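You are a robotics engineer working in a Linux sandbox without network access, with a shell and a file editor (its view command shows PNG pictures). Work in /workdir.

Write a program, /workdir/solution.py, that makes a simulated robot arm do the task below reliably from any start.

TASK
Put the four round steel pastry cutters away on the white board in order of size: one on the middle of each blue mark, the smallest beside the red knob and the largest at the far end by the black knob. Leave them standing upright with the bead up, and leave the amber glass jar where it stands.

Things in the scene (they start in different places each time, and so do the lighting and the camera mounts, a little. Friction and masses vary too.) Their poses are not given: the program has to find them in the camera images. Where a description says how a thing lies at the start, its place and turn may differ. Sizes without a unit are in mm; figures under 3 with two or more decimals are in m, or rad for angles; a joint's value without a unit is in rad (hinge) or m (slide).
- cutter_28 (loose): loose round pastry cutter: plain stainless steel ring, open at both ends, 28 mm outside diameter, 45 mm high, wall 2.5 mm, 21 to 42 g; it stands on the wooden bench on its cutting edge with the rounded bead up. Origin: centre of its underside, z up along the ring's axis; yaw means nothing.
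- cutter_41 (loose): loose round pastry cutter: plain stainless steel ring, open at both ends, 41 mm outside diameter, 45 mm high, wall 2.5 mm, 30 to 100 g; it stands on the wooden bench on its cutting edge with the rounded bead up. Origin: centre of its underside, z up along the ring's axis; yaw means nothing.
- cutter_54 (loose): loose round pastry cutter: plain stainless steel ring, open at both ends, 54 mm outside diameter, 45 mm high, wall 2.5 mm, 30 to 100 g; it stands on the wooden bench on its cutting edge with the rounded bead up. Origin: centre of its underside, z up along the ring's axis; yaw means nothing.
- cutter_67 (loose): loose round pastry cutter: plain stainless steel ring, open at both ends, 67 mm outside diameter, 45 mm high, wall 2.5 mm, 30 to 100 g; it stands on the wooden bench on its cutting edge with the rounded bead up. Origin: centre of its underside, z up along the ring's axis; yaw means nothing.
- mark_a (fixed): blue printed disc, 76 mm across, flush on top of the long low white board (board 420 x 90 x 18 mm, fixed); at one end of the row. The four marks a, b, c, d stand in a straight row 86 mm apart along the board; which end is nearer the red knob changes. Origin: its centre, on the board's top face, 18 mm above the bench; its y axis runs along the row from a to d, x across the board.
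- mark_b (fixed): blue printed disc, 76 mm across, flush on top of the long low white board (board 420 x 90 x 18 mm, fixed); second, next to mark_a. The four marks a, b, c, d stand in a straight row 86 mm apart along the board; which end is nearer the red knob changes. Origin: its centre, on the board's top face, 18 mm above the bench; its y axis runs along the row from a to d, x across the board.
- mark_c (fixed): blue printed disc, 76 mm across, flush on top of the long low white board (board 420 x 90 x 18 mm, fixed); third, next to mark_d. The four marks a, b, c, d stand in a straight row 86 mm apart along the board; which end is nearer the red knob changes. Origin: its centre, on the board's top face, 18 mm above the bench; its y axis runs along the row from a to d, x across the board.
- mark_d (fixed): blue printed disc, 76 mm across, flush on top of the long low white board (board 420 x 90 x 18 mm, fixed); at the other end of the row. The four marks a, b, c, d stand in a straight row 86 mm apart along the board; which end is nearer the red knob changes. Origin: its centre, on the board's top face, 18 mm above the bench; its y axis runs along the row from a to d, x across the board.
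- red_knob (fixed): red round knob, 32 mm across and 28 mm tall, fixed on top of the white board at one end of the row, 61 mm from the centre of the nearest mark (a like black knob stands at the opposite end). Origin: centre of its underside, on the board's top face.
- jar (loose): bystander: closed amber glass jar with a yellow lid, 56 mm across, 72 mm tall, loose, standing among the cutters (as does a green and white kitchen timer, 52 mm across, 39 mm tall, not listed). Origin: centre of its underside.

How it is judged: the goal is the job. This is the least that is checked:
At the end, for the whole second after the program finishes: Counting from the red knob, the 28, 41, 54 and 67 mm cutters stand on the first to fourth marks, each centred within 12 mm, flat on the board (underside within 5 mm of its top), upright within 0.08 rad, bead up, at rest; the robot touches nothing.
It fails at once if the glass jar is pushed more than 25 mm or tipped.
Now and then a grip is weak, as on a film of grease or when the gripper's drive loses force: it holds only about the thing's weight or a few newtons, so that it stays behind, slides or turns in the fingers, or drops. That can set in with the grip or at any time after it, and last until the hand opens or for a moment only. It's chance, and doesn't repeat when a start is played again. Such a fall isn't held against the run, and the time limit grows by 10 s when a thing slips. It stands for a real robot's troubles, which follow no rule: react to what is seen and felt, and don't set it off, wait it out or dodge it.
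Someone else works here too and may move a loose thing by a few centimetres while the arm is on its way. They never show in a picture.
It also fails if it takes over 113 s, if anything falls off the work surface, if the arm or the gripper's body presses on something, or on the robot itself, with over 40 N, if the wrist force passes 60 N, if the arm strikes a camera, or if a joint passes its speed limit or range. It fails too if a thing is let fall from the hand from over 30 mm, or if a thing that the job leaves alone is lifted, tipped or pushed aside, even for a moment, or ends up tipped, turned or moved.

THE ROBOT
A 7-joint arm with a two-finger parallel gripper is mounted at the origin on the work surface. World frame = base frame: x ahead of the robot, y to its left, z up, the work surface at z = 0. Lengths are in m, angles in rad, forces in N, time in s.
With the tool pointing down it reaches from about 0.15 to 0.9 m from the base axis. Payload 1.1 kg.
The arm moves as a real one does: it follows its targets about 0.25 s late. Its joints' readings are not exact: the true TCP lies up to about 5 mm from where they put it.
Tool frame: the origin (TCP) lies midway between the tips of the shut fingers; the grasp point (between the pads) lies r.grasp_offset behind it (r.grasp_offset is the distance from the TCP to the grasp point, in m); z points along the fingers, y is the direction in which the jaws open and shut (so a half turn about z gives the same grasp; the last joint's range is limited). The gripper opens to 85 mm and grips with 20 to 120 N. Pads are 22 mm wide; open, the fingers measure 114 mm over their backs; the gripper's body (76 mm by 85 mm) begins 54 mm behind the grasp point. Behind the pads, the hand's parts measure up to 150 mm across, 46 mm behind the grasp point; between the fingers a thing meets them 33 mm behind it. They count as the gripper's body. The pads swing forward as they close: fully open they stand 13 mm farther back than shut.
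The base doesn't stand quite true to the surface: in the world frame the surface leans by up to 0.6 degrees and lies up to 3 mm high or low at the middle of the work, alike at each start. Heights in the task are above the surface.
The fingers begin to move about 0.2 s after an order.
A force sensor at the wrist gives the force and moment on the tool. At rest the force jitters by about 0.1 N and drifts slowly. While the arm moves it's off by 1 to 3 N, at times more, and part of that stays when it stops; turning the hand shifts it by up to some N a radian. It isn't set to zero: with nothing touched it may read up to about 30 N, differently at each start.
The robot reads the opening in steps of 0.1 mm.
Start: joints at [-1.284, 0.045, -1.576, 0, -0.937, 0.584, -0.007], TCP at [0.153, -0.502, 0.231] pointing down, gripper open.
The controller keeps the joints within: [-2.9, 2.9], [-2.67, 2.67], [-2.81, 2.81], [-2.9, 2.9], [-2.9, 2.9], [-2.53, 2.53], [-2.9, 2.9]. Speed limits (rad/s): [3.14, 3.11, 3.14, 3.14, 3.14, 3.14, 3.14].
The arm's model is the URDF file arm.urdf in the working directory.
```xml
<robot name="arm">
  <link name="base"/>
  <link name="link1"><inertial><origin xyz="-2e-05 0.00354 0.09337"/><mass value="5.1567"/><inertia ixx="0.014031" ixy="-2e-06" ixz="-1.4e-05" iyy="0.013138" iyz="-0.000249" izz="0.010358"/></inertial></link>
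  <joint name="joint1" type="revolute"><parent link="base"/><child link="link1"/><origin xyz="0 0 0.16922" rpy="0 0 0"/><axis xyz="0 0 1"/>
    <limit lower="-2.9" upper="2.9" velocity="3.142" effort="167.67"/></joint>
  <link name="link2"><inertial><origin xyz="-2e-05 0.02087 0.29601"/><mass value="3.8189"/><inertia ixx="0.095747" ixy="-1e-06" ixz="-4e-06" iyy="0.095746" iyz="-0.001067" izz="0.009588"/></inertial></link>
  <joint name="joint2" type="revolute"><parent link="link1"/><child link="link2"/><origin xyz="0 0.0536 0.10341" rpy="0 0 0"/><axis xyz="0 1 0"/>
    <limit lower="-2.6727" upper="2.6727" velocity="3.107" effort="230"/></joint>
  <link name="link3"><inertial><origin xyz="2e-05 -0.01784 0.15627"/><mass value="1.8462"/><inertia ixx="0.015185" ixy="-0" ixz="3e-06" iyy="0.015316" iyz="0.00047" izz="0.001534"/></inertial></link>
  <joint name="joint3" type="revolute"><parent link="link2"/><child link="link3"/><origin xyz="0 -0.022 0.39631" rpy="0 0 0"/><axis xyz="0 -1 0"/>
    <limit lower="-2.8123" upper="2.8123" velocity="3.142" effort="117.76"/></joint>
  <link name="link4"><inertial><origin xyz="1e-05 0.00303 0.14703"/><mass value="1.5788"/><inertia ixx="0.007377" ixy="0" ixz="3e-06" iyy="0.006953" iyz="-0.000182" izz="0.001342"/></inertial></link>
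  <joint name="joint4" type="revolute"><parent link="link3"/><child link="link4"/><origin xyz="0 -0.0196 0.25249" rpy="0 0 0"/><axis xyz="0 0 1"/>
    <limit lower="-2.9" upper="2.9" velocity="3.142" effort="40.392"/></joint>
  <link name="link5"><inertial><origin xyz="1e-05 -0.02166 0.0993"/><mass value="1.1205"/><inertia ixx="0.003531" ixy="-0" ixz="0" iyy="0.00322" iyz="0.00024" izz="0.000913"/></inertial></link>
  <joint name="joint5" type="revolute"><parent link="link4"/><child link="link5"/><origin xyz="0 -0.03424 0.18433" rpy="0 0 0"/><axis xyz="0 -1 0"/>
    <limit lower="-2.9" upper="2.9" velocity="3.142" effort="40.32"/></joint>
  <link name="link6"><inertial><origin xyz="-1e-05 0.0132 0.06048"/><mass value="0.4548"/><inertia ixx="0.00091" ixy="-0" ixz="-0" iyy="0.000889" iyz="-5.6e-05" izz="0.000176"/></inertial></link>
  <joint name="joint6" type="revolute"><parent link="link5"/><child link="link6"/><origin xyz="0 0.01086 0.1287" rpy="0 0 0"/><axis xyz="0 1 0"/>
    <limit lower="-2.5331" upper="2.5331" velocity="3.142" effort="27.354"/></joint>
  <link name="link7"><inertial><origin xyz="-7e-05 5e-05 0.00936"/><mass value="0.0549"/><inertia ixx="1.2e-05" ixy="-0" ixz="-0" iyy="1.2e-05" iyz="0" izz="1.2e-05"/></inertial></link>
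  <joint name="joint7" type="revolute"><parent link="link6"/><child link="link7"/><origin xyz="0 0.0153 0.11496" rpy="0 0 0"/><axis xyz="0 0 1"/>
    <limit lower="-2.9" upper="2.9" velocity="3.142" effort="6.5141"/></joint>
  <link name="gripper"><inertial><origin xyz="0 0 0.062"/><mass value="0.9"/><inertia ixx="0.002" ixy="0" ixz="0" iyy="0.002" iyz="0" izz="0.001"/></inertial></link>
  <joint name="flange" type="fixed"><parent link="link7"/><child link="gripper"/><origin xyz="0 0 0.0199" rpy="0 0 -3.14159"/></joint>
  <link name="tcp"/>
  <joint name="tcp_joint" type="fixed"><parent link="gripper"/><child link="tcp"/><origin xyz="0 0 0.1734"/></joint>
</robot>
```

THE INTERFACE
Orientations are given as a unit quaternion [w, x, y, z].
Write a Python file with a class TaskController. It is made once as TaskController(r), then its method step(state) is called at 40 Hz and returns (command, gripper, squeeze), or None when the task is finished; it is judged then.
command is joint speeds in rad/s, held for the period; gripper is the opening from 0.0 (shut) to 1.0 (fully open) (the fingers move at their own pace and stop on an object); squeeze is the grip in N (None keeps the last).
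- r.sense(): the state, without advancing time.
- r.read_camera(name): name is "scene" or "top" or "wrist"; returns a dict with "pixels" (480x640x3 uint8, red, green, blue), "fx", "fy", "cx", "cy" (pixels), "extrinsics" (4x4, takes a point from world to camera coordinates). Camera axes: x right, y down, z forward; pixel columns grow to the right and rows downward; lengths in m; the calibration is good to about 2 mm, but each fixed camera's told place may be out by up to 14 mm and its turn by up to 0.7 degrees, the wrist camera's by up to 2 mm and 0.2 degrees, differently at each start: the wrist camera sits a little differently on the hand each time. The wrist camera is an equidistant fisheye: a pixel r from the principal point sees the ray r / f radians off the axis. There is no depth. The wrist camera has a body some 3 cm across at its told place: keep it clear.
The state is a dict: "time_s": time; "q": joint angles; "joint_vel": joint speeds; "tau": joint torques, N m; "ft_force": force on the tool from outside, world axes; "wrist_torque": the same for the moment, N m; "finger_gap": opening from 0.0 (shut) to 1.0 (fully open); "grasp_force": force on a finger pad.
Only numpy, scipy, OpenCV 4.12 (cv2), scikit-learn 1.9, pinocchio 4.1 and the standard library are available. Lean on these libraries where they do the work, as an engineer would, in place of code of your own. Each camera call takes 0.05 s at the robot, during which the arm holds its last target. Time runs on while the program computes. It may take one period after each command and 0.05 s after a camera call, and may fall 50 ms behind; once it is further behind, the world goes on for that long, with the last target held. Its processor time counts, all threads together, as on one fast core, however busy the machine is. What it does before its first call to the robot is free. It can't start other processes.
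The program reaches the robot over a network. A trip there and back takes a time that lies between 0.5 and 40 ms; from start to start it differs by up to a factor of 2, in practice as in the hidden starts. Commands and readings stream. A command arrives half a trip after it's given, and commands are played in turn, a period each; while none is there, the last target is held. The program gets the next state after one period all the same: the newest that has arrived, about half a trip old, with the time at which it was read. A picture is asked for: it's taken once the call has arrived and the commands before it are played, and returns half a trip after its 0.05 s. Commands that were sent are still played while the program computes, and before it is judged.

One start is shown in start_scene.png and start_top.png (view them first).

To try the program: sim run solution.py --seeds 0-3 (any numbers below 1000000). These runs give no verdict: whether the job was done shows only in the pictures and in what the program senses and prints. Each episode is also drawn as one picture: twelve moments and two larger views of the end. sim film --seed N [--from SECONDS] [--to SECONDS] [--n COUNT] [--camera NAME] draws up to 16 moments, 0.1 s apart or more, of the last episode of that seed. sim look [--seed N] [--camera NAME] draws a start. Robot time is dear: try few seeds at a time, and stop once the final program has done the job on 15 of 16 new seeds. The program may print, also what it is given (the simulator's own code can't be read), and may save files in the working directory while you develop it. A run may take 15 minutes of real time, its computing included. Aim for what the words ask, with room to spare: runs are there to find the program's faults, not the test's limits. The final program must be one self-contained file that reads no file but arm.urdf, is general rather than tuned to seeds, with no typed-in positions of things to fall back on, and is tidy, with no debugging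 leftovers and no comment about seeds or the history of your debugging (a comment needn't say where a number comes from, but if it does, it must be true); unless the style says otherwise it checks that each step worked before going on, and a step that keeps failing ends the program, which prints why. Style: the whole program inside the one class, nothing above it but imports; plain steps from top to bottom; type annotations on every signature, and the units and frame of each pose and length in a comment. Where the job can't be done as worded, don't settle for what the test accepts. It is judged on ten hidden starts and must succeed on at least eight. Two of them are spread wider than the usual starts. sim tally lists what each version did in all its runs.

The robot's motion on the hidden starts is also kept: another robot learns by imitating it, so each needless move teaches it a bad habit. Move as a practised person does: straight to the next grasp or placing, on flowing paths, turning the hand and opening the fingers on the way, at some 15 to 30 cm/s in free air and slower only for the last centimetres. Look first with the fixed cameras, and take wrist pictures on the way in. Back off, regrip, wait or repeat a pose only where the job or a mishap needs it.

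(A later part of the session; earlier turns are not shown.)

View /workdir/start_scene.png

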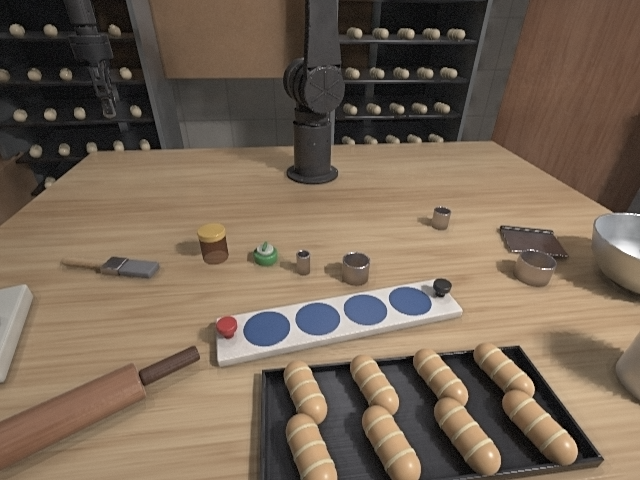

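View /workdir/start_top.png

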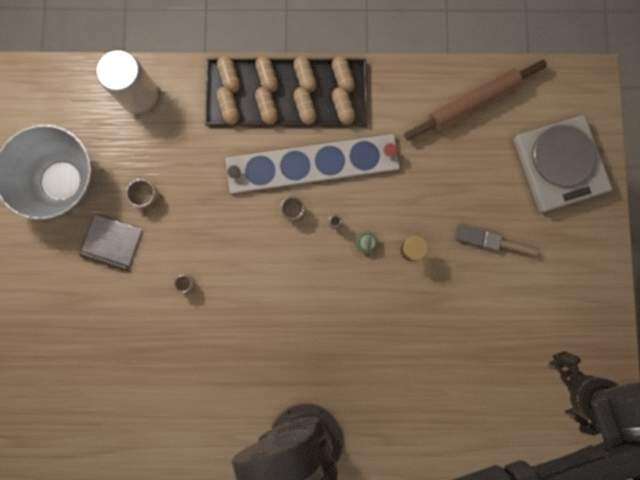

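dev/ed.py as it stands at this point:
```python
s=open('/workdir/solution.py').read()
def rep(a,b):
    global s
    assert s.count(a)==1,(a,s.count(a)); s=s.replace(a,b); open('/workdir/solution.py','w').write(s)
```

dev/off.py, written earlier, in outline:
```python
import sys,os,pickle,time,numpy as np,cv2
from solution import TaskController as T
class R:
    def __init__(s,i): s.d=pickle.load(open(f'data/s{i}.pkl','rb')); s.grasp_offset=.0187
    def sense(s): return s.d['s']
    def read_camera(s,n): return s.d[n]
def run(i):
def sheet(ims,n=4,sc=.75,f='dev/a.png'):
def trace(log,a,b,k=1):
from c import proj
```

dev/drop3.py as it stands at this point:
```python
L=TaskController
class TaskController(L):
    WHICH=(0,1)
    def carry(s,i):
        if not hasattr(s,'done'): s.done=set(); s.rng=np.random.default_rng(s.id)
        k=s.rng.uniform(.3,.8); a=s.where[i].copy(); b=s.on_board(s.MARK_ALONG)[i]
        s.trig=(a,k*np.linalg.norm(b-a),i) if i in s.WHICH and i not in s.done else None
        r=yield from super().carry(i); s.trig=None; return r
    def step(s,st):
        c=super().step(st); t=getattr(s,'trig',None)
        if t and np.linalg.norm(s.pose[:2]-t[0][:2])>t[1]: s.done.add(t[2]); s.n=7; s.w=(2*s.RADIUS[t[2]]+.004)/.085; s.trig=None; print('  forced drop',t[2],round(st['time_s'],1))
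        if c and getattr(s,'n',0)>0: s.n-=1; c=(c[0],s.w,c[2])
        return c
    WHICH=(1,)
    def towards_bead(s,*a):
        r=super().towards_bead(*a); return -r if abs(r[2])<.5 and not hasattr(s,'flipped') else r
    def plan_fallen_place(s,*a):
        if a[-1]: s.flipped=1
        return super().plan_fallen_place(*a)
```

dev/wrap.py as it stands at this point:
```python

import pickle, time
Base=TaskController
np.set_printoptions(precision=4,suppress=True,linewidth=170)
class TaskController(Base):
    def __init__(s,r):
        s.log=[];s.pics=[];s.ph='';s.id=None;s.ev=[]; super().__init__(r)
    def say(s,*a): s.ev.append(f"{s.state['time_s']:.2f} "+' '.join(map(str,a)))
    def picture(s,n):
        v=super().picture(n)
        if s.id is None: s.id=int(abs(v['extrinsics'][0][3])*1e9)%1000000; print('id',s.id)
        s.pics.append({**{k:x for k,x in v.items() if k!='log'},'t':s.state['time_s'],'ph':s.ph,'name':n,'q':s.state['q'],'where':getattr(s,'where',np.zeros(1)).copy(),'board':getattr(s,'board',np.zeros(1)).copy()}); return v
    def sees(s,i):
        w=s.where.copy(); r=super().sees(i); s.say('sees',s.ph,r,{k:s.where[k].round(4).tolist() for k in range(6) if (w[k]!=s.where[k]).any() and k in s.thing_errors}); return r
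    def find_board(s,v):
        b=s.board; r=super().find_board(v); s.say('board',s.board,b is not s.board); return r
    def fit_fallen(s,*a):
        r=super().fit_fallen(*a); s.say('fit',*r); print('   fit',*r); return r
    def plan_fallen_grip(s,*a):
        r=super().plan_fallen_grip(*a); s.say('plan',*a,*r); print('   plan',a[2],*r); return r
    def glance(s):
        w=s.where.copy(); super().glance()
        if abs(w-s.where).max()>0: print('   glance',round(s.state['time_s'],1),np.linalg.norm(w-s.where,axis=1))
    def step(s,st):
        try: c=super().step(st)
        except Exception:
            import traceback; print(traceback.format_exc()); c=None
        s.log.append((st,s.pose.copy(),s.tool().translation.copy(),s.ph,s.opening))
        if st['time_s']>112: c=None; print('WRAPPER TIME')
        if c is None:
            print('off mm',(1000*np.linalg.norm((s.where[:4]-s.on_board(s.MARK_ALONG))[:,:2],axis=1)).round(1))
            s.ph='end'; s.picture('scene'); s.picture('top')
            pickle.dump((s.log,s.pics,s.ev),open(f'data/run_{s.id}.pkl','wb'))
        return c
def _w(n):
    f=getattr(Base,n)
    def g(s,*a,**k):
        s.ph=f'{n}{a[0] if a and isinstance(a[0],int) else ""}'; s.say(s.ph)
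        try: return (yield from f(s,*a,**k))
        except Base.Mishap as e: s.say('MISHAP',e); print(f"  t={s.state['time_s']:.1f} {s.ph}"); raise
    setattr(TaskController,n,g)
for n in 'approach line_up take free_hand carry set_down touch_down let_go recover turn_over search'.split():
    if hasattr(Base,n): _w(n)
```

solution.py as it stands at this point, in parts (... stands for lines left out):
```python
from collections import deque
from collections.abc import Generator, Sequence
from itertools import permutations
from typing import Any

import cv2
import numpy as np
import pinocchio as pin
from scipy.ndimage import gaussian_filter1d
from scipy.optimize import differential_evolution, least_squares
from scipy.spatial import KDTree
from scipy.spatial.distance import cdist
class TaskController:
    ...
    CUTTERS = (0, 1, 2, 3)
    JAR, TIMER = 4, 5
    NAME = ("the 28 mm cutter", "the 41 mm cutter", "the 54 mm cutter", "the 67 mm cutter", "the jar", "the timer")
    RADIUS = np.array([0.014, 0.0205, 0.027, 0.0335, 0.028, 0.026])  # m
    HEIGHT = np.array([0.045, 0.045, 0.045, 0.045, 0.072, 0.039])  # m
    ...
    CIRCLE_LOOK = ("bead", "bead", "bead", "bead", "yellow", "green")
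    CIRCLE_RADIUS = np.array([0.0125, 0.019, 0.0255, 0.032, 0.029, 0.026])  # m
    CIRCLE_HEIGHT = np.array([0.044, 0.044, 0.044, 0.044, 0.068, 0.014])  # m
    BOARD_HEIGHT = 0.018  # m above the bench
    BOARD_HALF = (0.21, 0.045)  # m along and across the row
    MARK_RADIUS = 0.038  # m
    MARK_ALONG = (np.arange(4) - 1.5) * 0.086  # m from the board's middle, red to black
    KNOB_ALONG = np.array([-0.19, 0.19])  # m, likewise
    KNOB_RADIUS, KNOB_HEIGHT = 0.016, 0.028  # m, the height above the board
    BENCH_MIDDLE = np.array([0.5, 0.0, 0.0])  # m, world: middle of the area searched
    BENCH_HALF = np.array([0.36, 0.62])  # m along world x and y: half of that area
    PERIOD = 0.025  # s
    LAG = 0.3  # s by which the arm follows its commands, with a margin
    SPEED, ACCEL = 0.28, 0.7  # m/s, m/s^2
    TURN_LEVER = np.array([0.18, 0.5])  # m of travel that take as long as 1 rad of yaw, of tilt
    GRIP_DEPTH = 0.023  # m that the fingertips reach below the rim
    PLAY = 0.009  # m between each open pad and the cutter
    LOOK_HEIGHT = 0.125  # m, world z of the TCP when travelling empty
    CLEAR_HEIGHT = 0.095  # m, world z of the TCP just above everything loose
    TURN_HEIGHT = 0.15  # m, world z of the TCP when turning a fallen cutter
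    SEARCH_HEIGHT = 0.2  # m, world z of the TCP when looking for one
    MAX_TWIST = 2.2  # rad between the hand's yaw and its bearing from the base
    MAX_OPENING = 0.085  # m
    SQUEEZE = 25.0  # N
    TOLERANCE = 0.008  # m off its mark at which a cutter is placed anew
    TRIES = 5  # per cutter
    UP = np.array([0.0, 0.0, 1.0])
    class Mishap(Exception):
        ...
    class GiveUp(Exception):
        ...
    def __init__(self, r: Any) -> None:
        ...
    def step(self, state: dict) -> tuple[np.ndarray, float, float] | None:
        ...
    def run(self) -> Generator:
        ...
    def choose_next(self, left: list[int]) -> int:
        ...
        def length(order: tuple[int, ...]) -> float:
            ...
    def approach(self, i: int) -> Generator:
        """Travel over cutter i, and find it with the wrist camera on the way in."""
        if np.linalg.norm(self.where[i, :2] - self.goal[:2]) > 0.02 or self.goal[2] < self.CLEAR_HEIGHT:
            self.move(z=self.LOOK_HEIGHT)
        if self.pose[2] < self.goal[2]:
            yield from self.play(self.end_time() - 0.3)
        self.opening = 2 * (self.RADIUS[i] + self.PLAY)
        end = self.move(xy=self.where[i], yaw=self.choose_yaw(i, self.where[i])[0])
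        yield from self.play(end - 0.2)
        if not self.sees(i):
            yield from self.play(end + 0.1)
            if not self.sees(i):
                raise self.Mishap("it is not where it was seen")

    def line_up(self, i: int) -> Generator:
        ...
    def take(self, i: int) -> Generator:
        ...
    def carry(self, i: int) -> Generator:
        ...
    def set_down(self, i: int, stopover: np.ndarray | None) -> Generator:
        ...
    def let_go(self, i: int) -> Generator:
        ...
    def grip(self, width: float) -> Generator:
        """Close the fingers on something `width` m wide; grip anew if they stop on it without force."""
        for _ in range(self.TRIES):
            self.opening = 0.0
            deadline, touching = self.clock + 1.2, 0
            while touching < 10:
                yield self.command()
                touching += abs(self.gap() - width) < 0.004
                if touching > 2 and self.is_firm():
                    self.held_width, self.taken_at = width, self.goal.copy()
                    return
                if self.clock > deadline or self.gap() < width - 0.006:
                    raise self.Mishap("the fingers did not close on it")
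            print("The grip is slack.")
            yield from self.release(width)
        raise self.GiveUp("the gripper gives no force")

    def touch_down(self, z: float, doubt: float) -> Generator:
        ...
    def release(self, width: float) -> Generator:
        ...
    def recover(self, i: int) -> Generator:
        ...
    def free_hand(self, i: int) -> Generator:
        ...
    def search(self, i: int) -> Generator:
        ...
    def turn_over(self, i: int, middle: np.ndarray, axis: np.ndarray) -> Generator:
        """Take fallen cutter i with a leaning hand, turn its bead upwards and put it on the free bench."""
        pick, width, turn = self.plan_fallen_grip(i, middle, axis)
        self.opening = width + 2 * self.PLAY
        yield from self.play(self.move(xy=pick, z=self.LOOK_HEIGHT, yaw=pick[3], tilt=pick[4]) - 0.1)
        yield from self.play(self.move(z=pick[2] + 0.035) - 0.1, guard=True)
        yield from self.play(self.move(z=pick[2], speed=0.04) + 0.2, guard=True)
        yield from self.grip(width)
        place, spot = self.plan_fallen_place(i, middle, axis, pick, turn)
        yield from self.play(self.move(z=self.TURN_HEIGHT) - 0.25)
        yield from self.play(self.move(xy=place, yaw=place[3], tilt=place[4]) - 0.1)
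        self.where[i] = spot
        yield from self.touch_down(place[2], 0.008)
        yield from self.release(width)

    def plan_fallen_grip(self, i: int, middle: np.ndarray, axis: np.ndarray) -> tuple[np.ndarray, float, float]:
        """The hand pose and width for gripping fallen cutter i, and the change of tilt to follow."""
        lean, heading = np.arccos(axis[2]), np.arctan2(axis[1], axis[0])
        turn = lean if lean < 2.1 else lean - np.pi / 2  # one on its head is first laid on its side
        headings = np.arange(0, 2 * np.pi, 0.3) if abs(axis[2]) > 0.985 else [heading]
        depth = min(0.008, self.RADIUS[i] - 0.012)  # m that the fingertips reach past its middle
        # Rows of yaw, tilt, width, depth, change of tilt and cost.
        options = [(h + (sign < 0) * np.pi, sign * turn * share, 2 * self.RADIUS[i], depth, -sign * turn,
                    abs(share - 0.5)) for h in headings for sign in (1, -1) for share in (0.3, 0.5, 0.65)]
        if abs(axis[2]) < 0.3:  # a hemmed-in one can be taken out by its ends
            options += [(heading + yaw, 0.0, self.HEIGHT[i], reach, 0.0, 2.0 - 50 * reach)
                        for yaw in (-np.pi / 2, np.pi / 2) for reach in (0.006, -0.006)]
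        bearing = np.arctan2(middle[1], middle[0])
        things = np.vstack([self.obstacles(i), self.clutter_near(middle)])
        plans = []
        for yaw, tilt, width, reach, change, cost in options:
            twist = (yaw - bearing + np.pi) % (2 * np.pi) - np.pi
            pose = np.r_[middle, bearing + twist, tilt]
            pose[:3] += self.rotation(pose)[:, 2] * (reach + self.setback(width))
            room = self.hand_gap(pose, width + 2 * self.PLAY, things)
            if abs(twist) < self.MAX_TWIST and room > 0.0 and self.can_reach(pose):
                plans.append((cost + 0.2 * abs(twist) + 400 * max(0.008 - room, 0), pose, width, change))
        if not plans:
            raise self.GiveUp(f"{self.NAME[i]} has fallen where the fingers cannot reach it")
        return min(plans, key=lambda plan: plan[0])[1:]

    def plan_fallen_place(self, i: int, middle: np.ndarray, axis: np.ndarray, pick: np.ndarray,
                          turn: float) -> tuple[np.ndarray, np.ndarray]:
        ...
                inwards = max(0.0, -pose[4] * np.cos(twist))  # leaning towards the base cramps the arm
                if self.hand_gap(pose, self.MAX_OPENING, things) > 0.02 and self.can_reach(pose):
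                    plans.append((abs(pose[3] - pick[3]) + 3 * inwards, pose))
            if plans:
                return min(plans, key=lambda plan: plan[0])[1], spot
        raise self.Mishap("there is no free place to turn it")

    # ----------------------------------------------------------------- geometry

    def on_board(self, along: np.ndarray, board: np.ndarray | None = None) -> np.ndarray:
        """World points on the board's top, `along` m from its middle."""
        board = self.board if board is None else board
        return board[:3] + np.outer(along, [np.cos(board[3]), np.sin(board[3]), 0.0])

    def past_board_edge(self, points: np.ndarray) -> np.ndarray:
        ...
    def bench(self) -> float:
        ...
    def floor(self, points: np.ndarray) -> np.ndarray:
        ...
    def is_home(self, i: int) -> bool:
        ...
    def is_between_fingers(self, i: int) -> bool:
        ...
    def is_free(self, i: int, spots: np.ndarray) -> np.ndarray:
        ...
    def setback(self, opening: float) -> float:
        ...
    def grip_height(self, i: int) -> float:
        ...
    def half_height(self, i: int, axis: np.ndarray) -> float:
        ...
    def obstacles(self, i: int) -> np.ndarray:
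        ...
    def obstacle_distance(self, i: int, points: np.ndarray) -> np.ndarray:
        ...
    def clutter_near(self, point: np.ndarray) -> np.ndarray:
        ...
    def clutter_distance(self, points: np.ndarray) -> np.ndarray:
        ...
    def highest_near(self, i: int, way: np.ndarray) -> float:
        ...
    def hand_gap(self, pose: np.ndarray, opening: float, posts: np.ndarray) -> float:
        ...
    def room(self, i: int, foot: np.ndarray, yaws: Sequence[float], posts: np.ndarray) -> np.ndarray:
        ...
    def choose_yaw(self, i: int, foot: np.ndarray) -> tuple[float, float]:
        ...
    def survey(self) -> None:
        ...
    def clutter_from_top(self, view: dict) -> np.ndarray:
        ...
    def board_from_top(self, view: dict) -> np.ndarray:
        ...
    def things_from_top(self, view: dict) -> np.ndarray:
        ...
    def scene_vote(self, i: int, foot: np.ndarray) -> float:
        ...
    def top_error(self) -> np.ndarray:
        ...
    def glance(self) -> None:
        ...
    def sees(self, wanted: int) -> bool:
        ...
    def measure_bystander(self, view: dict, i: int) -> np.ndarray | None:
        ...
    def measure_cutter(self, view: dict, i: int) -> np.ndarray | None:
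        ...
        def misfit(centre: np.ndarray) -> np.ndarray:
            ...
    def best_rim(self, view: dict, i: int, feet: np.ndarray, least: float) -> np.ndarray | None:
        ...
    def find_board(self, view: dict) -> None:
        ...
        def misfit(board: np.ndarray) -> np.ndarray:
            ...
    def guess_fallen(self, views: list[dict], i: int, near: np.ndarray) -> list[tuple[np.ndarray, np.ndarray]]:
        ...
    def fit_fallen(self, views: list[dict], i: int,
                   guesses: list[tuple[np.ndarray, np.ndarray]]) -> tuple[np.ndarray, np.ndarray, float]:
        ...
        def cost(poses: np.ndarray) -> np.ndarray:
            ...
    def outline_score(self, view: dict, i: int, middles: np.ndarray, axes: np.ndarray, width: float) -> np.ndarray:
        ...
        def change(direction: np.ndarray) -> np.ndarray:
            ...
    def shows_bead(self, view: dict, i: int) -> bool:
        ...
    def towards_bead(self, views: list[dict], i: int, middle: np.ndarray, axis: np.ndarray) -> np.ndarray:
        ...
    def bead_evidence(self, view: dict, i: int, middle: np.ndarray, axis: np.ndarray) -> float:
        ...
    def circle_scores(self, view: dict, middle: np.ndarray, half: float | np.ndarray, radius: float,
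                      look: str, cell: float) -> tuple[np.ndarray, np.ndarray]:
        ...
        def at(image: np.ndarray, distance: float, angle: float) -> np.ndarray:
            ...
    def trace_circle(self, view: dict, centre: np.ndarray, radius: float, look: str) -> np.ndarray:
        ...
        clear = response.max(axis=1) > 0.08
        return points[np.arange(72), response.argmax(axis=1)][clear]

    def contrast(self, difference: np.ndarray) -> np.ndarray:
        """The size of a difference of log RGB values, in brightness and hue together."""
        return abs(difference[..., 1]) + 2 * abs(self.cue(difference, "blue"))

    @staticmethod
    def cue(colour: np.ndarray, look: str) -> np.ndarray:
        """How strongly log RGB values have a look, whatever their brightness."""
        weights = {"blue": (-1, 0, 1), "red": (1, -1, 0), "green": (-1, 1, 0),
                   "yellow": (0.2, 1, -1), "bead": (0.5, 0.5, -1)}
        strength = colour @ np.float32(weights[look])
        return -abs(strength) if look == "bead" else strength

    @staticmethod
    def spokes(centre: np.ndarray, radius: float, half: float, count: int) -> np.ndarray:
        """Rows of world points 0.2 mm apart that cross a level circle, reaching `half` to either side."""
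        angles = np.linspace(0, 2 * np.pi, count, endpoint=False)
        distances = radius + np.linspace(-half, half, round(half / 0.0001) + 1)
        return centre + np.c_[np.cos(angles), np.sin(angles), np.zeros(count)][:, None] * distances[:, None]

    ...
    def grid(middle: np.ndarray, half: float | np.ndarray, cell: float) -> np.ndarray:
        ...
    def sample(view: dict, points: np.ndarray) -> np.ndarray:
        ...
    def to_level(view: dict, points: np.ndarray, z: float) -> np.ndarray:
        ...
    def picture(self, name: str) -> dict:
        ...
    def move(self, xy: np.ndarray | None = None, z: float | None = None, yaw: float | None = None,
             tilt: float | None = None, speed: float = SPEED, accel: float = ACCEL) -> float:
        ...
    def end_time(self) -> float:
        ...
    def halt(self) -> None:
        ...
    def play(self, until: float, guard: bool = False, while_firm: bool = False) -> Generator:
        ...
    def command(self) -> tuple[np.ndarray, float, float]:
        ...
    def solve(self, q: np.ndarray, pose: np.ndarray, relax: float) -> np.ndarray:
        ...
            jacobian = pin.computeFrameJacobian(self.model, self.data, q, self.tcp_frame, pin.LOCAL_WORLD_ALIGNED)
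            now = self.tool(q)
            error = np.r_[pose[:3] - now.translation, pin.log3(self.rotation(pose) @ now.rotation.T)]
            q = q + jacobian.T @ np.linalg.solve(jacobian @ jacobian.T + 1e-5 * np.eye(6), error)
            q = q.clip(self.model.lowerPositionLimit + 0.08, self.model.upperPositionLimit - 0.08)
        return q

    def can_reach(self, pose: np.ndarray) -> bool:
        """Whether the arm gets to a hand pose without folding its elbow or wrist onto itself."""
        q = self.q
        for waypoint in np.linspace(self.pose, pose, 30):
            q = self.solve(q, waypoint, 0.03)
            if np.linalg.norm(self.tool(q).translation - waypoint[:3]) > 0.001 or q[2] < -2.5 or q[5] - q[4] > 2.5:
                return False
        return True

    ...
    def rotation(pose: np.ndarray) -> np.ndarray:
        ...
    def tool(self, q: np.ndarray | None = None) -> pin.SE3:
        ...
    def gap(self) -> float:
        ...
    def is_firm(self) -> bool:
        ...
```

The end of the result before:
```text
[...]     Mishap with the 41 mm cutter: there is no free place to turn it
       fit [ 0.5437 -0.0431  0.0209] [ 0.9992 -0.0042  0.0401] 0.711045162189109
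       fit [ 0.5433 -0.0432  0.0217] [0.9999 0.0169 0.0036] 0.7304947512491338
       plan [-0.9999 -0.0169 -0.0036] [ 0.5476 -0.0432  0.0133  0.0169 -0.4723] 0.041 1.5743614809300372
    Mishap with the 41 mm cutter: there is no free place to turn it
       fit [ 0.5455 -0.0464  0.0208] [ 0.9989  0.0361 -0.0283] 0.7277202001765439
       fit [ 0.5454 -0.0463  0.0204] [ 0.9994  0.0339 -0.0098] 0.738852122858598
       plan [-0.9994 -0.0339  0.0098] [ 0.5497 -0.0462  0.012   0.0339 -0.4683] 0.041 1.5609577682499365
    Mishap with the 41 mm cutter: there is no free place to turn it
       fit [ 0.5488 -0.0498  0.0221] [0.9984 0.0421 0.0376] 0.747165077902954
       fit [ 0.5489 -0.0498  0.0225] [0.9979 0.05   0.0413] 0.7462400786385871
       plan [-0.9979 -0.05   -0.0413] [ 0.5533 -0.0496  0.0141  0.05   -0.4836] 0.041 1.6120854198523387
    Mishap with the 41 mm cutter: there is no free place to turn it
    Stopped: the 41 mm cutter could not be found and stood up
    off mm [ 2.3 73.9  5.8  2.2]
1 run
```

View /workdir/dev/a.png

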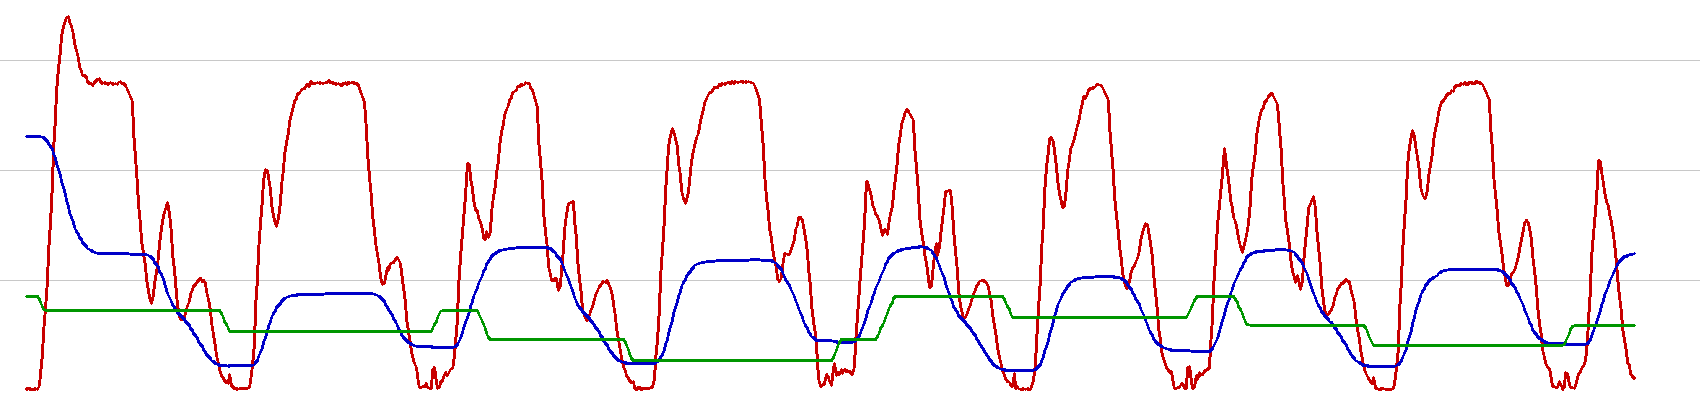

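```bash
cd /workdir/dev; python - <<'E'
import ed
from ed import rep
rep("        pick, width, turn = self.plan_fallen_grip(i, middle, axis)\n",'''        for pick, width, turn in self.fallen_grips(i, middle, axis):
            if (placing := self.fallen_placing(i, middle, axis, pick, turn)) is not None:
                break
        else:
            raise self.GiveUp(f"{self.NAME[i]} has fallen where the hand cannot get at it")
        place, spot = placing
''')
rep("        place, spot = self.plan_fallen_place(i, middle, axis, pick, turn)\n","")
rep('''    def plan_fallen_grip(self, i: int, middle: np.ndarray, axis: np.ndarray) -> tuple[np.ndarray, float, float]:
        """The hand pose and width for gripping fallen cutter i, and the change of tilt to follow."""''','''    def fallen_grips(self, i: int, middle: np.ndarray, axis: np.ndarray) -> list[tuple[np.ndarray, float, float]]:
        """Ways to grip fallen cutter i, best first: hand pose, width, and the change of tilt to follow."""''')
rep('''        if not plans:
            raise self.GiveUp(f"{self.NAME[i]} has fallen where the fingers cannot reach it")
        return min(plans, key=lambda plan: plan[0])[1:]''','''        return [plan[1:] for plan in sorted(plans, key=lambda plan: plan[0])]''')
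rep("room > 0.0 and self.can_reach(pose)","room > 0.0 and self.can_reach([pose])")
a=ed.s.index("    def plan_fallen_place"); b=ed.s.index("    # ----------------------------------------------------------------- geometry")
rep(ed.s[a:b],'''    def fallen_placing(self, i: int, middle: np.ndarray, axis: np.ndarray, pick: np.ndarray,
                       turn: float) -> tuple[np.ndarray, np.ndarray] | None:
        """A hand pose that puts cutter i, gripped at `pick` and turned, on the bench near by, and the spot."""
        spots = self.grid(middle, 0.4, 0.04).reshape(-1, 3)
        handy = abs(np.linalg.norm(spots[:, :2], axis=1) - 0.48) < 0.12
        spots = spots[handy & self.is_free(i, spots) & (self.obstacle_distance(i, spots) > 0.08) & (spots[:, 0] > 0.25)]
        spots[:, 2] = self.bench()
        # One held by its ends is laid across the arm's reach, where the hand leans best.
        twists = np.radians([-120, -90, -45, 0, 45, 90, 120] if turn else [0])
        for spot in spots[np.linalg.norm(spots - middle, axis=1).argsort()[:25]]:
            posts = np.vstack([self.obstacles(i), self.clutter_near(spot)])
            for yaw in sorted(np.arctan2(spot[1], spot[0]) + twists, key=lambda yaw: abs(yaw - pick[3])):
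                pose = np.r_[spot, yaw, pick[4] + turn]
                swing = self.rotation(pose) @ self.rotation(pick).T
                pose[:3] += self.half_height(i, swing @ axis) * self.UP + swing @ (pick[:3] - middle)
                if self.hand_gap(pose, self.MAX_OPENING, posts) < 0.012 or not self.can_reach([pick, pose]):
                    continue
                laid = spot + self.RADIUS[i] * self.UP
                if turn or sum(bool(grip[2]) for grip in self.fallen_grips(i, laid, swing @ axis)) > 2:
                    return pose, spot
        return None

''')
a=ed.s.index("    def can_reach"); b=ed.s.index("    @staticmethod\n    def rotation")
rep(ed.s[a:b],'''    def can_reach(self, poses: list[np.ndarray]) -> bool:
        """Whether the arm gets down to each hand pose in turn without folding its elbow or wrist onto itself."""
        route, q = [self.pose], self.q
        for pose in poses:
            over = np.r_[pose[:2], self.TURN_HEIGHT, pose[3:]]
            route += [over, pose, over]
        route.append(np.r_[route[-1][:4], 0.0])
        for pose in np.vstack([np.linspace(start, end, 12) for start, end in pairwise(route)]):
            before, q = q, self.solve(q, pose, 0.04)
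            strays = np.linalg.norm(self.tool(q).translation - pose[:3]) > 0.001 or abs(q - before).max() > 0.5
            if strays or q[2] < -2.5 or q[5] - q[4] > 2.5:
                return False
        return True

''')
rep("import permutations","import pairwise, permutations")
a=ed.s.index("        if np.linalg.norm(self.where[i, :2] - self.goal[:2]) > 0.02 or"); b=ed.s.index("        yield from self.play(end - 0.2)")
rep(ed.s[a:b],'''        close = np.linalg.norm(self.where[i, :2] - self.goal[:2]) < 0.02
        height = self.CLEAR_HEIGHT if close else self.LOOK_HEIGHT
        if self.pose[2] < height:
            self.move(z=height)
            yield from self.play(self.end_time() - 0.3)
        self.opening = 2 * (self.RADIUS[i] + self.PLAY)
        end = self.move(xy=self.where[i], z=height, yaw=self.choose_yaw(i, self.where[i])[0])
''')
w=open('wrap.py').read()
a=w.index("    def plan_fallen_grip");b=w.index("    def glance")
w=w[:a]+'''    def fallen_placing(s,*a):
        r=super().fallen_placing(*a)
        if r: print('   plan',a[2],a[3],round(a[4],2),r[0])
        return r
'''+w[b:]
open('wrap.py','w').write(w)
d=open('drop3.py').read(); d=d[:d.index("    def plan_fallen_place")]+'''    def fallen_placing(s,*a):
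        r=super().fallen_placing(*a)
        if a[-1] and r: s.flipped=1
        return r
'''; open('drop3.py','w').write(d)
E
cat > mc.py <<'E'
from off import *
from collections import Counter
rng=np.random.default_rng(0);C=Counter();tm=0
for s in range(40):
  c=T(R(s));c.survey();w0=c.where.copy();q0=c.q.copy();p0=c.pose.copy()
  for k in range(5):
    c.where=w0.copy();c.q=q0.copy();c.pose=p0.copy();c.goal=p0.copy();i=rng.integers(3)
    for j in range(4):
        if rng.random()<.4 and j!=i: c.where[j]=c.on_board(c.MARK_ALONG)[j]
    while 1:
        m=w0[i]+(c.on_board(c.MARK_ALONG)[i]-w0[i])*rng.random()+rng.normal(0,.03,3)
        if c.obstacle_distance(i,m[None])[0]>.033 and not -.005<c.past_board_edge(m)<.03 and (c.clutter_distance(m[None])[0]>.03 or c.past_board_edge(m)<0):break
    h=rng.uniform(0,6.28);a=np.array([np.cos(h),np.sin(h),0]) if k else -c.UP;m[2]=c.floor(m)+c.half_height(i,a);res='';e=0
    for rnd in range(4):
        list(c.play(c.move(xy=m,z=.095,yaw=np.clip(c.goal[3],-1.2,1.2))));t=time.process_time()
        for pick,wd,turn in c.fallen_grips(i,m,a):
            pl=c.fallen_placing(i,m,a,pick,turn)
            if pl:break
        else: res+='X';print('X',s,i,m,a,round(c.past_board_edge(m),3),len(c.fallen_grips(i,m,a)));break
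        tm=max(tm,time.process_time()-t);p=pl[0]
        for kw in(dict(xy=pick,z=.125,yaw=pick[3],tilt=pick[4]),dict(z=pick[2]),dict(z=.15),dict(xy=p,yaw=p[3],tilt=p[4]),dict(z=p[2]),dict(z=.095),dict(tilt=0)):
            for _ in c.play(c.move(**kw)): e=max(e,np.linalg.norm(c.tool(c.q).translation-c.pose[:3]))
        a=c.rotation(p)@c.rotation(pick).T@a;m=pl[1]+c.UP*c.half_height(i,a);res+='T' if turn else 'E'
        if a[2]>.99:break
    if e>.003:res+='!ik';print('ik',s,e,pick,p)
    C[('head:' if not k else '')+res]+=1
print(C,tm)
E
python mc.py; python - <<'E'
from off import *
log,pics,ev=run(12); print('\n'.join(e[:130] for e in ev if 48<float(e.split()[0])<60)); t=[float(e.split()[0]) for e in ev if 'met some' in e][0]; trace(log,t-.6,t+.1,2); sheet([p['pixels'] for p in pics if 48<p['t']<57],4,.6)
E
```

View /workdir/dev/a.png

```text
48.98 set_down1
48.98 board [ 0.6368  0.0561  0.0186 -1.4856] True
48.98 touch_down
49.24 MISHAP it slipped from the fingers
49.24 MISHAP it slipped from the fingers
49.24 recover1
49.24 free_hand1
49.92 sees free_hand1 True {0: [0.6303, 0.1831, 0.0206], 1: [0.6143, 0.1275, 0.0198]}
50.52 sees free_hand1 True {0: [0.6299, 0.183, 0.0206], 1: [0.614, 0.1275, 0.0199]}
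50.52 approach1
50.52 sees approach1 True {0: [0.6298, 0.183, 0.0206], 1: [0.614, 0.1275, 0.02]}
50.52 line_up1
50.83 sees line_up1 True {0: [0.6298, 0.183, 0.0206], 1: [0.6139, 0.1274, 0.0199]}
50.83 take1
51.88 carry1
52.08 MISHAP the hand met something
52.08 recover1
52.08 free_hand1
52.76 touch_down
56.43 sees touch_down True {0: [0.6298, 0.183, 0.0206], 1: [0.6157, 0.1268, 0.0199]}
56.43 approach1
56.43 sees approach1 True {0: [0.6298, 0.183, 0.0206], 1: [0.6157, 0.1269, 0.02]}
56.43 line_up1
56.69 sees line_up1 True {0: [0.6298, 0.183, 0.0206], 1: [0.6157, 0.1268, 0.0199]}
56.69 take1
57.74 carry1
57.94 MISHAP the hand met something
57.94 recover1
57.94 free_hand1
58.62 touch_down
51.48 take1        zc 40.4 z 54.9 dxy [ 0.4 -0. ] F [-0.4  0.2  0.3] gap 59.0 gf 0.0
51.53 take1        zc 40.4 z 50.6 dxy [ 0.2 -0.1] F [-0.6  0.1  0.2] gap 59.0 gf 0.0
51.58 take1        zc 40.4 z 47.3 dxy [-0.  -0.1] F [-0.5  0.   0.3] gap 59.0 gf 0.0
51.63 take1        zc 40.4 z 45.0 dxy [-0.1 -0.1] F [-0.   0.1 -0.1] gap 59.0 gf 0.0
51.68 take1        zc 40.4 z 43.6 dxy [ 0.1 -0.1] F [ 0.  -0.2  0.1] gap 59.0 gf 0.0
51.73 take1        zc 40.4 z 42.9 dxy [ 0.3 -0.1] F [-0.1 -0.1 -0. ] gap 56.5 gf 0.0
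51.78 take1        zc 40.4 z 42.4 dxy [0.6 0. ] F [ 0.1 -0.1  0. ] gap 49.5 gf 0.0
51.83 take1        zc 40.4 z 42.2 dxy [0.7 0.1] F [ 0.7 -0.3 -0.2] gap 42.1 gf 0.0
51.88 carry1       zc 40.4 z 42.3 dxy [1.  0.1] F [-1.5 -0.4 14.6] gap 39.5 gf 26.3
51.93 carry1       zc 41.7 z 42.3 dxy [1.  0.1] F [-1.3 -0.4 10.4] gap 39.5 gf 25.8
51.98 carry1       zc 45.5 z 42.3 dxy [1.1 0.1] F [-1.3 -0.3 10.6] gap 39.5 gf 25.9
52.03 carry1       zc 51.1 z 42.3 dxy [1.1 0.1] F [-1.4 -0.4 10.6] gap 39.5 gf 25.9
52.08 free_hand1   zc 53.1 z 42.3 dxy [1.  0.1] F [-1.4 -0.4 10.8] gap 39.5 gf 25.9
52.13 free_hand1   zc 44.5 z 42.4 dxy [1.1 0.2] F [-1.2 -0.3 10.3] gap 39.5 gf 25.9
Traceback (most recent call last):
  File "/workdir/dev/mc.py", line 15, in <module>
    list(c.play(c.move(xy=m,z=.095,yaw=np.clip(c.goal[3],-1.2,1.2))));t=time.process_time()
    ~~~~^^^^^^^^^^^^^^^^^^^^^^^^^^^^^^^^^^^^^^^^^^^^^^^^^^^^^^^^^^^^^
  File "/workdir/solution.py", line 935, in play
    push = self.forces[-1] - self.forces[0]
           ~~~~~~~~~~~^^^^
IndexError: deque index out of range
```

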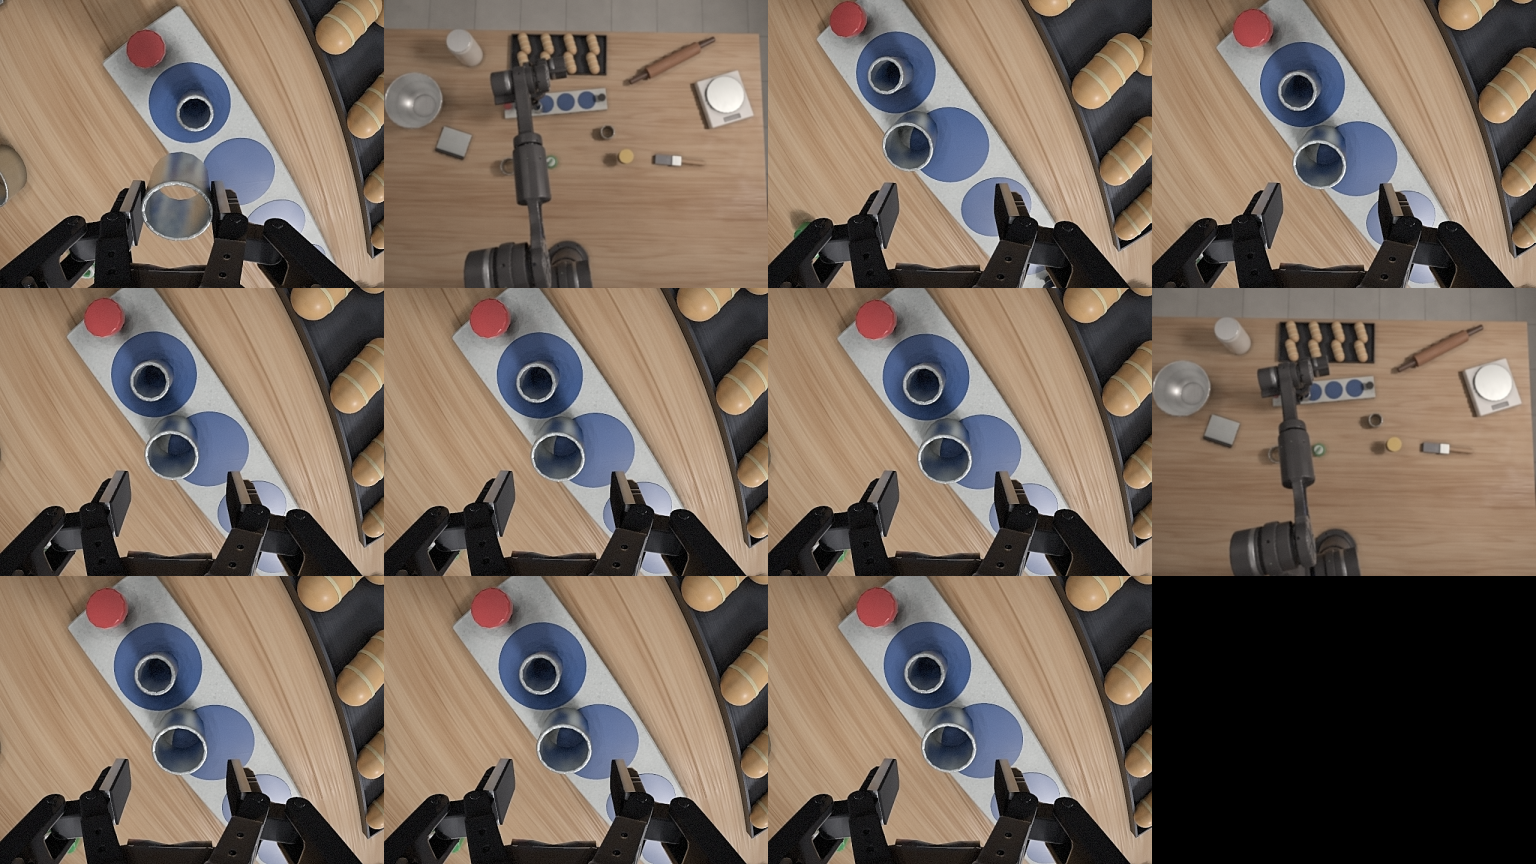

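```bash
cd /workdir/dev; python - <<'E'
from ed import rep
rep('''                    self.held_width, self.taken_at = width, self.goal.copy()
''','''                    self.held_width, self.taken_at = width, self.goal.copy()
                    self.forces.clear()  # the closing pads press down, which is no knock
''')
E
sed -i 's/c=T(R(s));c.survey();/c=T(R(s));c.forces.append(np.zeros(3));c.survey();/' mc.py; python mc.py; wc ../solution.py; grep -o 'def [a-z_]*' ../solution.py | sort | uniq -d
```

```text
X 1 0 [0.5803 0.0852 0.032 ] [ 0.0475 -0.9989  0.    ] -0.015 0
ik 9 0.023301528066468305 [ 0.5319  0.0692  0.0123 -1.4382 -0.7854] [ 0.5314  0.0726  0.0208 -1.4382  0.7854]
X 10 0 [0.5749 0.0497 0.032 ] [0.3117 0.9502 0.    ] -0.007 0
X 11 2 [0.4083 0.2484 0.027 ] [ 0.1392 -0.9903  0.    ] 0.124 0
ik 16 0.015675529683322774 [0.5358 0.1086 0.0138 1.2578 0.7854] [ 0.5415  0.1206  0.0158  0.996  -0.7854]
ik 21 0.007936312618742057 [ 0.4968 -0.2176  0.019  -1.1878 -0.7854] [ 0.4908 -0.2027  0.0145 -1.1878  0.7854]
ik 23 0.056851749656105184 [ 0.5444 -0.0879  0.0123 -1.7277 -0.7854] [ 0.5449 -0.0845  0.0208 -1.7277  0.7854]
ik 25 0.05222850052435055 [ 0.4736 -0.1092  0.0123 -1.7939 -0.7854] [ 0.4744 -0.1058  0.0208 -1.7939  0.7854]
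ik 27 0.005143381441601761 [ 0.5353 -0.0201  0.0121  1.5413  0.4712] [ 0.5416 -0.01    0.0182  0.7559 -1.0996]
ik 38 0.007881368764703117 [ 0.3605 -0.0865  0.0138 -1.7882 -0.7854] [ 0.3634 -0.0734  0.0158 -1.7882  0.7854]
ik 39 0.016434175810320025 [ 0.4415  0.028   0.019  -1.4894 -0.7854] [ 0.4402  0.0439  0.0145 -1.4894  0.7854]
Counter({'T': 115, 'ET': 42, 'head:TT': 32, 'head:TT!ik': 8, 'X': 3}) 0.3000002859999995
  990  6794 57630 ../solution.py
def misfit
```

```bash
cd /workdir/dev; sed "s/            for _ in c.play(c.move(\*\*kw)): e=.*/            g=c.goal.copy(); L=[(np.linalg.norm(c.tool(c.q).translation-c.pose[:3]),c.q.copy(),u[0],c.pose) for u in c.play(c.move(**kw))]; b=max(L,key=lambda x:x[0],default=[0]); b[0]>.003 and print(s,rnd,g,c.goal,*b)/" mc.py > mc2.py; python mc2.py | head -20
```

```text
X 1 0 [0.5803 0.0852 0.032 ] [ 0.0475 -0.9989  0.    ] -0.015 0
9 0 [ 0.5734  0.0306  0.125  -0.1416 -0.7854] [ 0.5734  0.0306  0.0208 -0.1416 -0.7854] 0.017295346747943675 [ 0.2237 -0.07   -2.4551 -1.5608 -0.2516  0.0087  1.824 ] [-0.1536  0.3871 -0.1161 -2.      0.3264  0.2214  1.9524] [ 0.5734  0.0306  0.0307 -0.1416 -0.7854]
9 0 [ 0.5734  0.0306  0.0208 -0.1416 -0.7854] [ 0.5734  0.0306  0.15   -0.1416 -0.7854] 0.023301528066468305 [ 0.2721 -0.1657 -2.3911 -1.0692 -0.4305 -0.0875  1.3443] [ 0.1022 -0.4481  0.3726  1.9493 -0.7451 -0.264  -2.    ] [ 0.5734  0.0306  0.1178 -0.1416 -0.7854]
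X 10 0 [0.5749 0.0497 0.032 ] [0.3117 0.9502 0.    ] -0.007 0
X 11 2 [0.4083 0.2484 0.027 ] [ 0.1392 -0.9903  0.    ] 0.124 0
16 0 [ 0.6645  0.0341  0.125  -0.1416 -0.7854] [ 0.6645  0.0341  0.0338 -0.1416 -0.7854] 0.009096298001209242 [ 0.2152  0.1366 -2.2113 -1.4159 -0.3498 -0.0954  1.6685] [-0.0974  0.3251 -0.1963 -2.      0.3576  0.2039  1.9958] [ 0.6645  0.0341  0.0482 -0.1416 -0.7854]
16 0 [ 0.6645  0.0341  0.0338 -0.1416 -0.7854] [ 0.6645  0.0341  0.15   -0.1416 -0.7854] 0.015675529683322774 [ 0.2257  0.0568 -2.1544 -0.9857 -0.4382 -0.1232  1.228 ] [-0.0066 -0.4201  0.3132  1.9005 -0.4139 -0.0138 -2.    ] [ 0.6645  0.0341  0.117  -0.1416 -0.7854]
21 0 [ 0.6618 -0.0913  0.125  -0.1416 -0.7854] [ 0.6618 -0.0913  0.0325 -0.1416 -0.7854] 0.005013399648764331 [-0.1458  0.1489 -2.1658  0.0303 -0.252  -0.2102 -0.0331] [ 0.1333  0.213  -0.1252 -1.9083  0.4039  0.0605  2.    ] [ 0.6618 -0.0913  0.0376 -0.1416 -0.7854]
21 0 [ 0.6618 -0.0913  0.0325 -0.1416 -0.7854] [ 0.6618 -0.0913  0.15   -0.1416 -0.7854] 0.007936312618742057 [-0.1413  0.1289 -2.149  -0.0305 -0.3187 -0.2401  0.0308] [-0.1646 -0.3921  0.1528  1.8878 -0.426   0.1119 -2.    ] [ 0.6618 -0.0913  0.0619 -0.1416 -0.7854]
23 0 [ 0.6264 -0.0464  0.125  -0.1416 -0.7854] [ 0.6264 -0.0464  0.0388 -0.1416 -0.7854] 0.040634736097666546 [-0.0188 -0.0022 -2.309  -1.2475 -0.1979 -0.0803  1.3315] [-0.0542  0.1204 -0.1055 -2.      0.0821  0.0315  1.9709] [ 0.6264 -0.0464  0.0395 -0.1416 -0.7854]
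23 0 [ 0.6264 -0.0464  0.0388 -0.1416 -0.7854] [ 0.6264 -0.0464  0.15   -0.1416 -0.7854] 0.056851749656105184 [ 0.0342  0.0224 -2.1628 -0.905  -0.6654 -0.4319  1.0165] [ 0.1154  0.0679  0.7289  1.9623 -2.     -1.4346 -1.9278] [ 0.6264 -0.0464  0.1457 -0.1416 -0.7854]
23 0 [ 0.6264 -0.0464  0.15   -0.1416 -0.7854] [ 0.5449 -0.0845  0.15   -1.7277  0.7854] 0.03229153341568002 [ 0.0431  0.0064 -2.0609 -0.5567 -0.9242 -0.5924  0.6675] [ 0.0041 -0.2269  0.4219  1.9692 -0.9594 -0.4318 -2.    ] [ 0.6264 -0.0464  0.15   -0.1416 -0.7854]
25 0 [ 0.5956 -0.2283  0.125  -0.4416 -0.7854] [ 0.5956 -0.2283  0.0388 -0.4416 -0.7854] 0.04111595966757482 [-0.3111  0.0249 -2.2841 -1.2939 -0.1757 -0.058   1.3833] [-0.1295  0.1234 -0.0712 -2.      0.4113  0.2869  1.9175] [ 0.5956 -0.2283  0.0395 -0.4416 -0.7854]
25 0 [ 0.5956 -0.2283  0.0388 -0.4416 -0.7854] [ 0.5956 -0.2283  0.15   -0.4416 -0.7854] 0.05222850052435055 [-0.2839 -0.0007 -2.2033 -0.9361 -0.436  -0.2226  1.0377] [ 0.0852 -0.1666  0.4627  2.     -1.2279 -0.7017 -1.9798] [ 0.5956 -0.2283  0.1457 -0.4416 -0.7854]
25 0 [ 0.5956 -0.2283  0.15   -0.4416 -0.7854] [ 0.4744 -0.1058  0.15   -1.7939  0.7854] 0.03240939365746054 [-0.2754 -0.0426 -2.1365 -0.5869 -0.5994 -0.2964  0.6882] [ 0.025  -0.2869  0.311   1.9855 -0.6978 -0.2133 -2.    ] [ 0.5956 -0.2283  0.15   -0.4416 -0.7854]
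27 0 [ 0.6621  0.0633  0.0338 -0.1416 -0.7854] [ 0.6621  0.0633  0.15   -0.1416 -0.7854] 0.005143381441601761 [ 0.2976  0.0698 -2.1512 -1.0443 -0.4559 -0.0998  1.3364] [-0.0013 -0.4785  0.3094  1.877  -0.3679  0.0139 -2.    ] [ 0.6621  0.0633  0.1038 -0.1416 -0.7854]
38 0 [ 0.568  -0.1228  0.125  -0.4416 -0.7854] [ 0.568  -0.1228  0.0338 -0.4416 -0.7854] 0.00420460006734975 [-0.0015 -0.0665 -2.4198 -1.4063 -0.3194 -0.0084  1.7196] [-0.1416  0.452  -0.1925 -2.      0.4309  0.2137  1.9976] [ 0.568  -0.1228  0.0528 -0.4416 -0.7854]
38 0 [ 0.568  -0.1228  0.0338 -0.4416 -0.7854] [ 0.568  -0.1228  0.15   -0.4416 -0.7854] 0.007881368764703117 [ 0.0288 -0.1593 -2.3588 -1.0141 -0.4582 -0.069   1.3238] [ 0.0683 -0.5196  0.3841  1.8963 -0.6677 -0.1572 -2.    ] [ 0.568  -0.1228  0.1105 -0.4416 -0.7854]
39 0 [ 0.6488  0.0348  0.125  -0.1416 -0.7854] [ 0.6488  0.0348  0.0325 -0.1416 -0.7854] 0.009812967445411606 [ 0.2178  0.1079 -2.2573 -1.482  -0.3269 -0.0725  1.7386] [-0.1167  0.3348 -0.176  -2.      0.3603  0.2268  1.9804] [ 0.6488  0.0348  0.0437 -0.1416 -0.7854]
39 0 [ 0.6488  0.0348  0.0325 -0.1416 -0.7854] [ 0.6488  0.0348  0.15   -0.1416 -0.7854] 0.016434175810320025 [ 0.2358  0.0227 -2.1977 -1.018  -0.4336 -0.1165  1.2683] [ 0.0129 -0.4171  0.3194  1.9106 -0.4647 -0.0668 -2.    ] [ 0.6488  0.0348  0.1158 -0.1416 -0.7854]
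```

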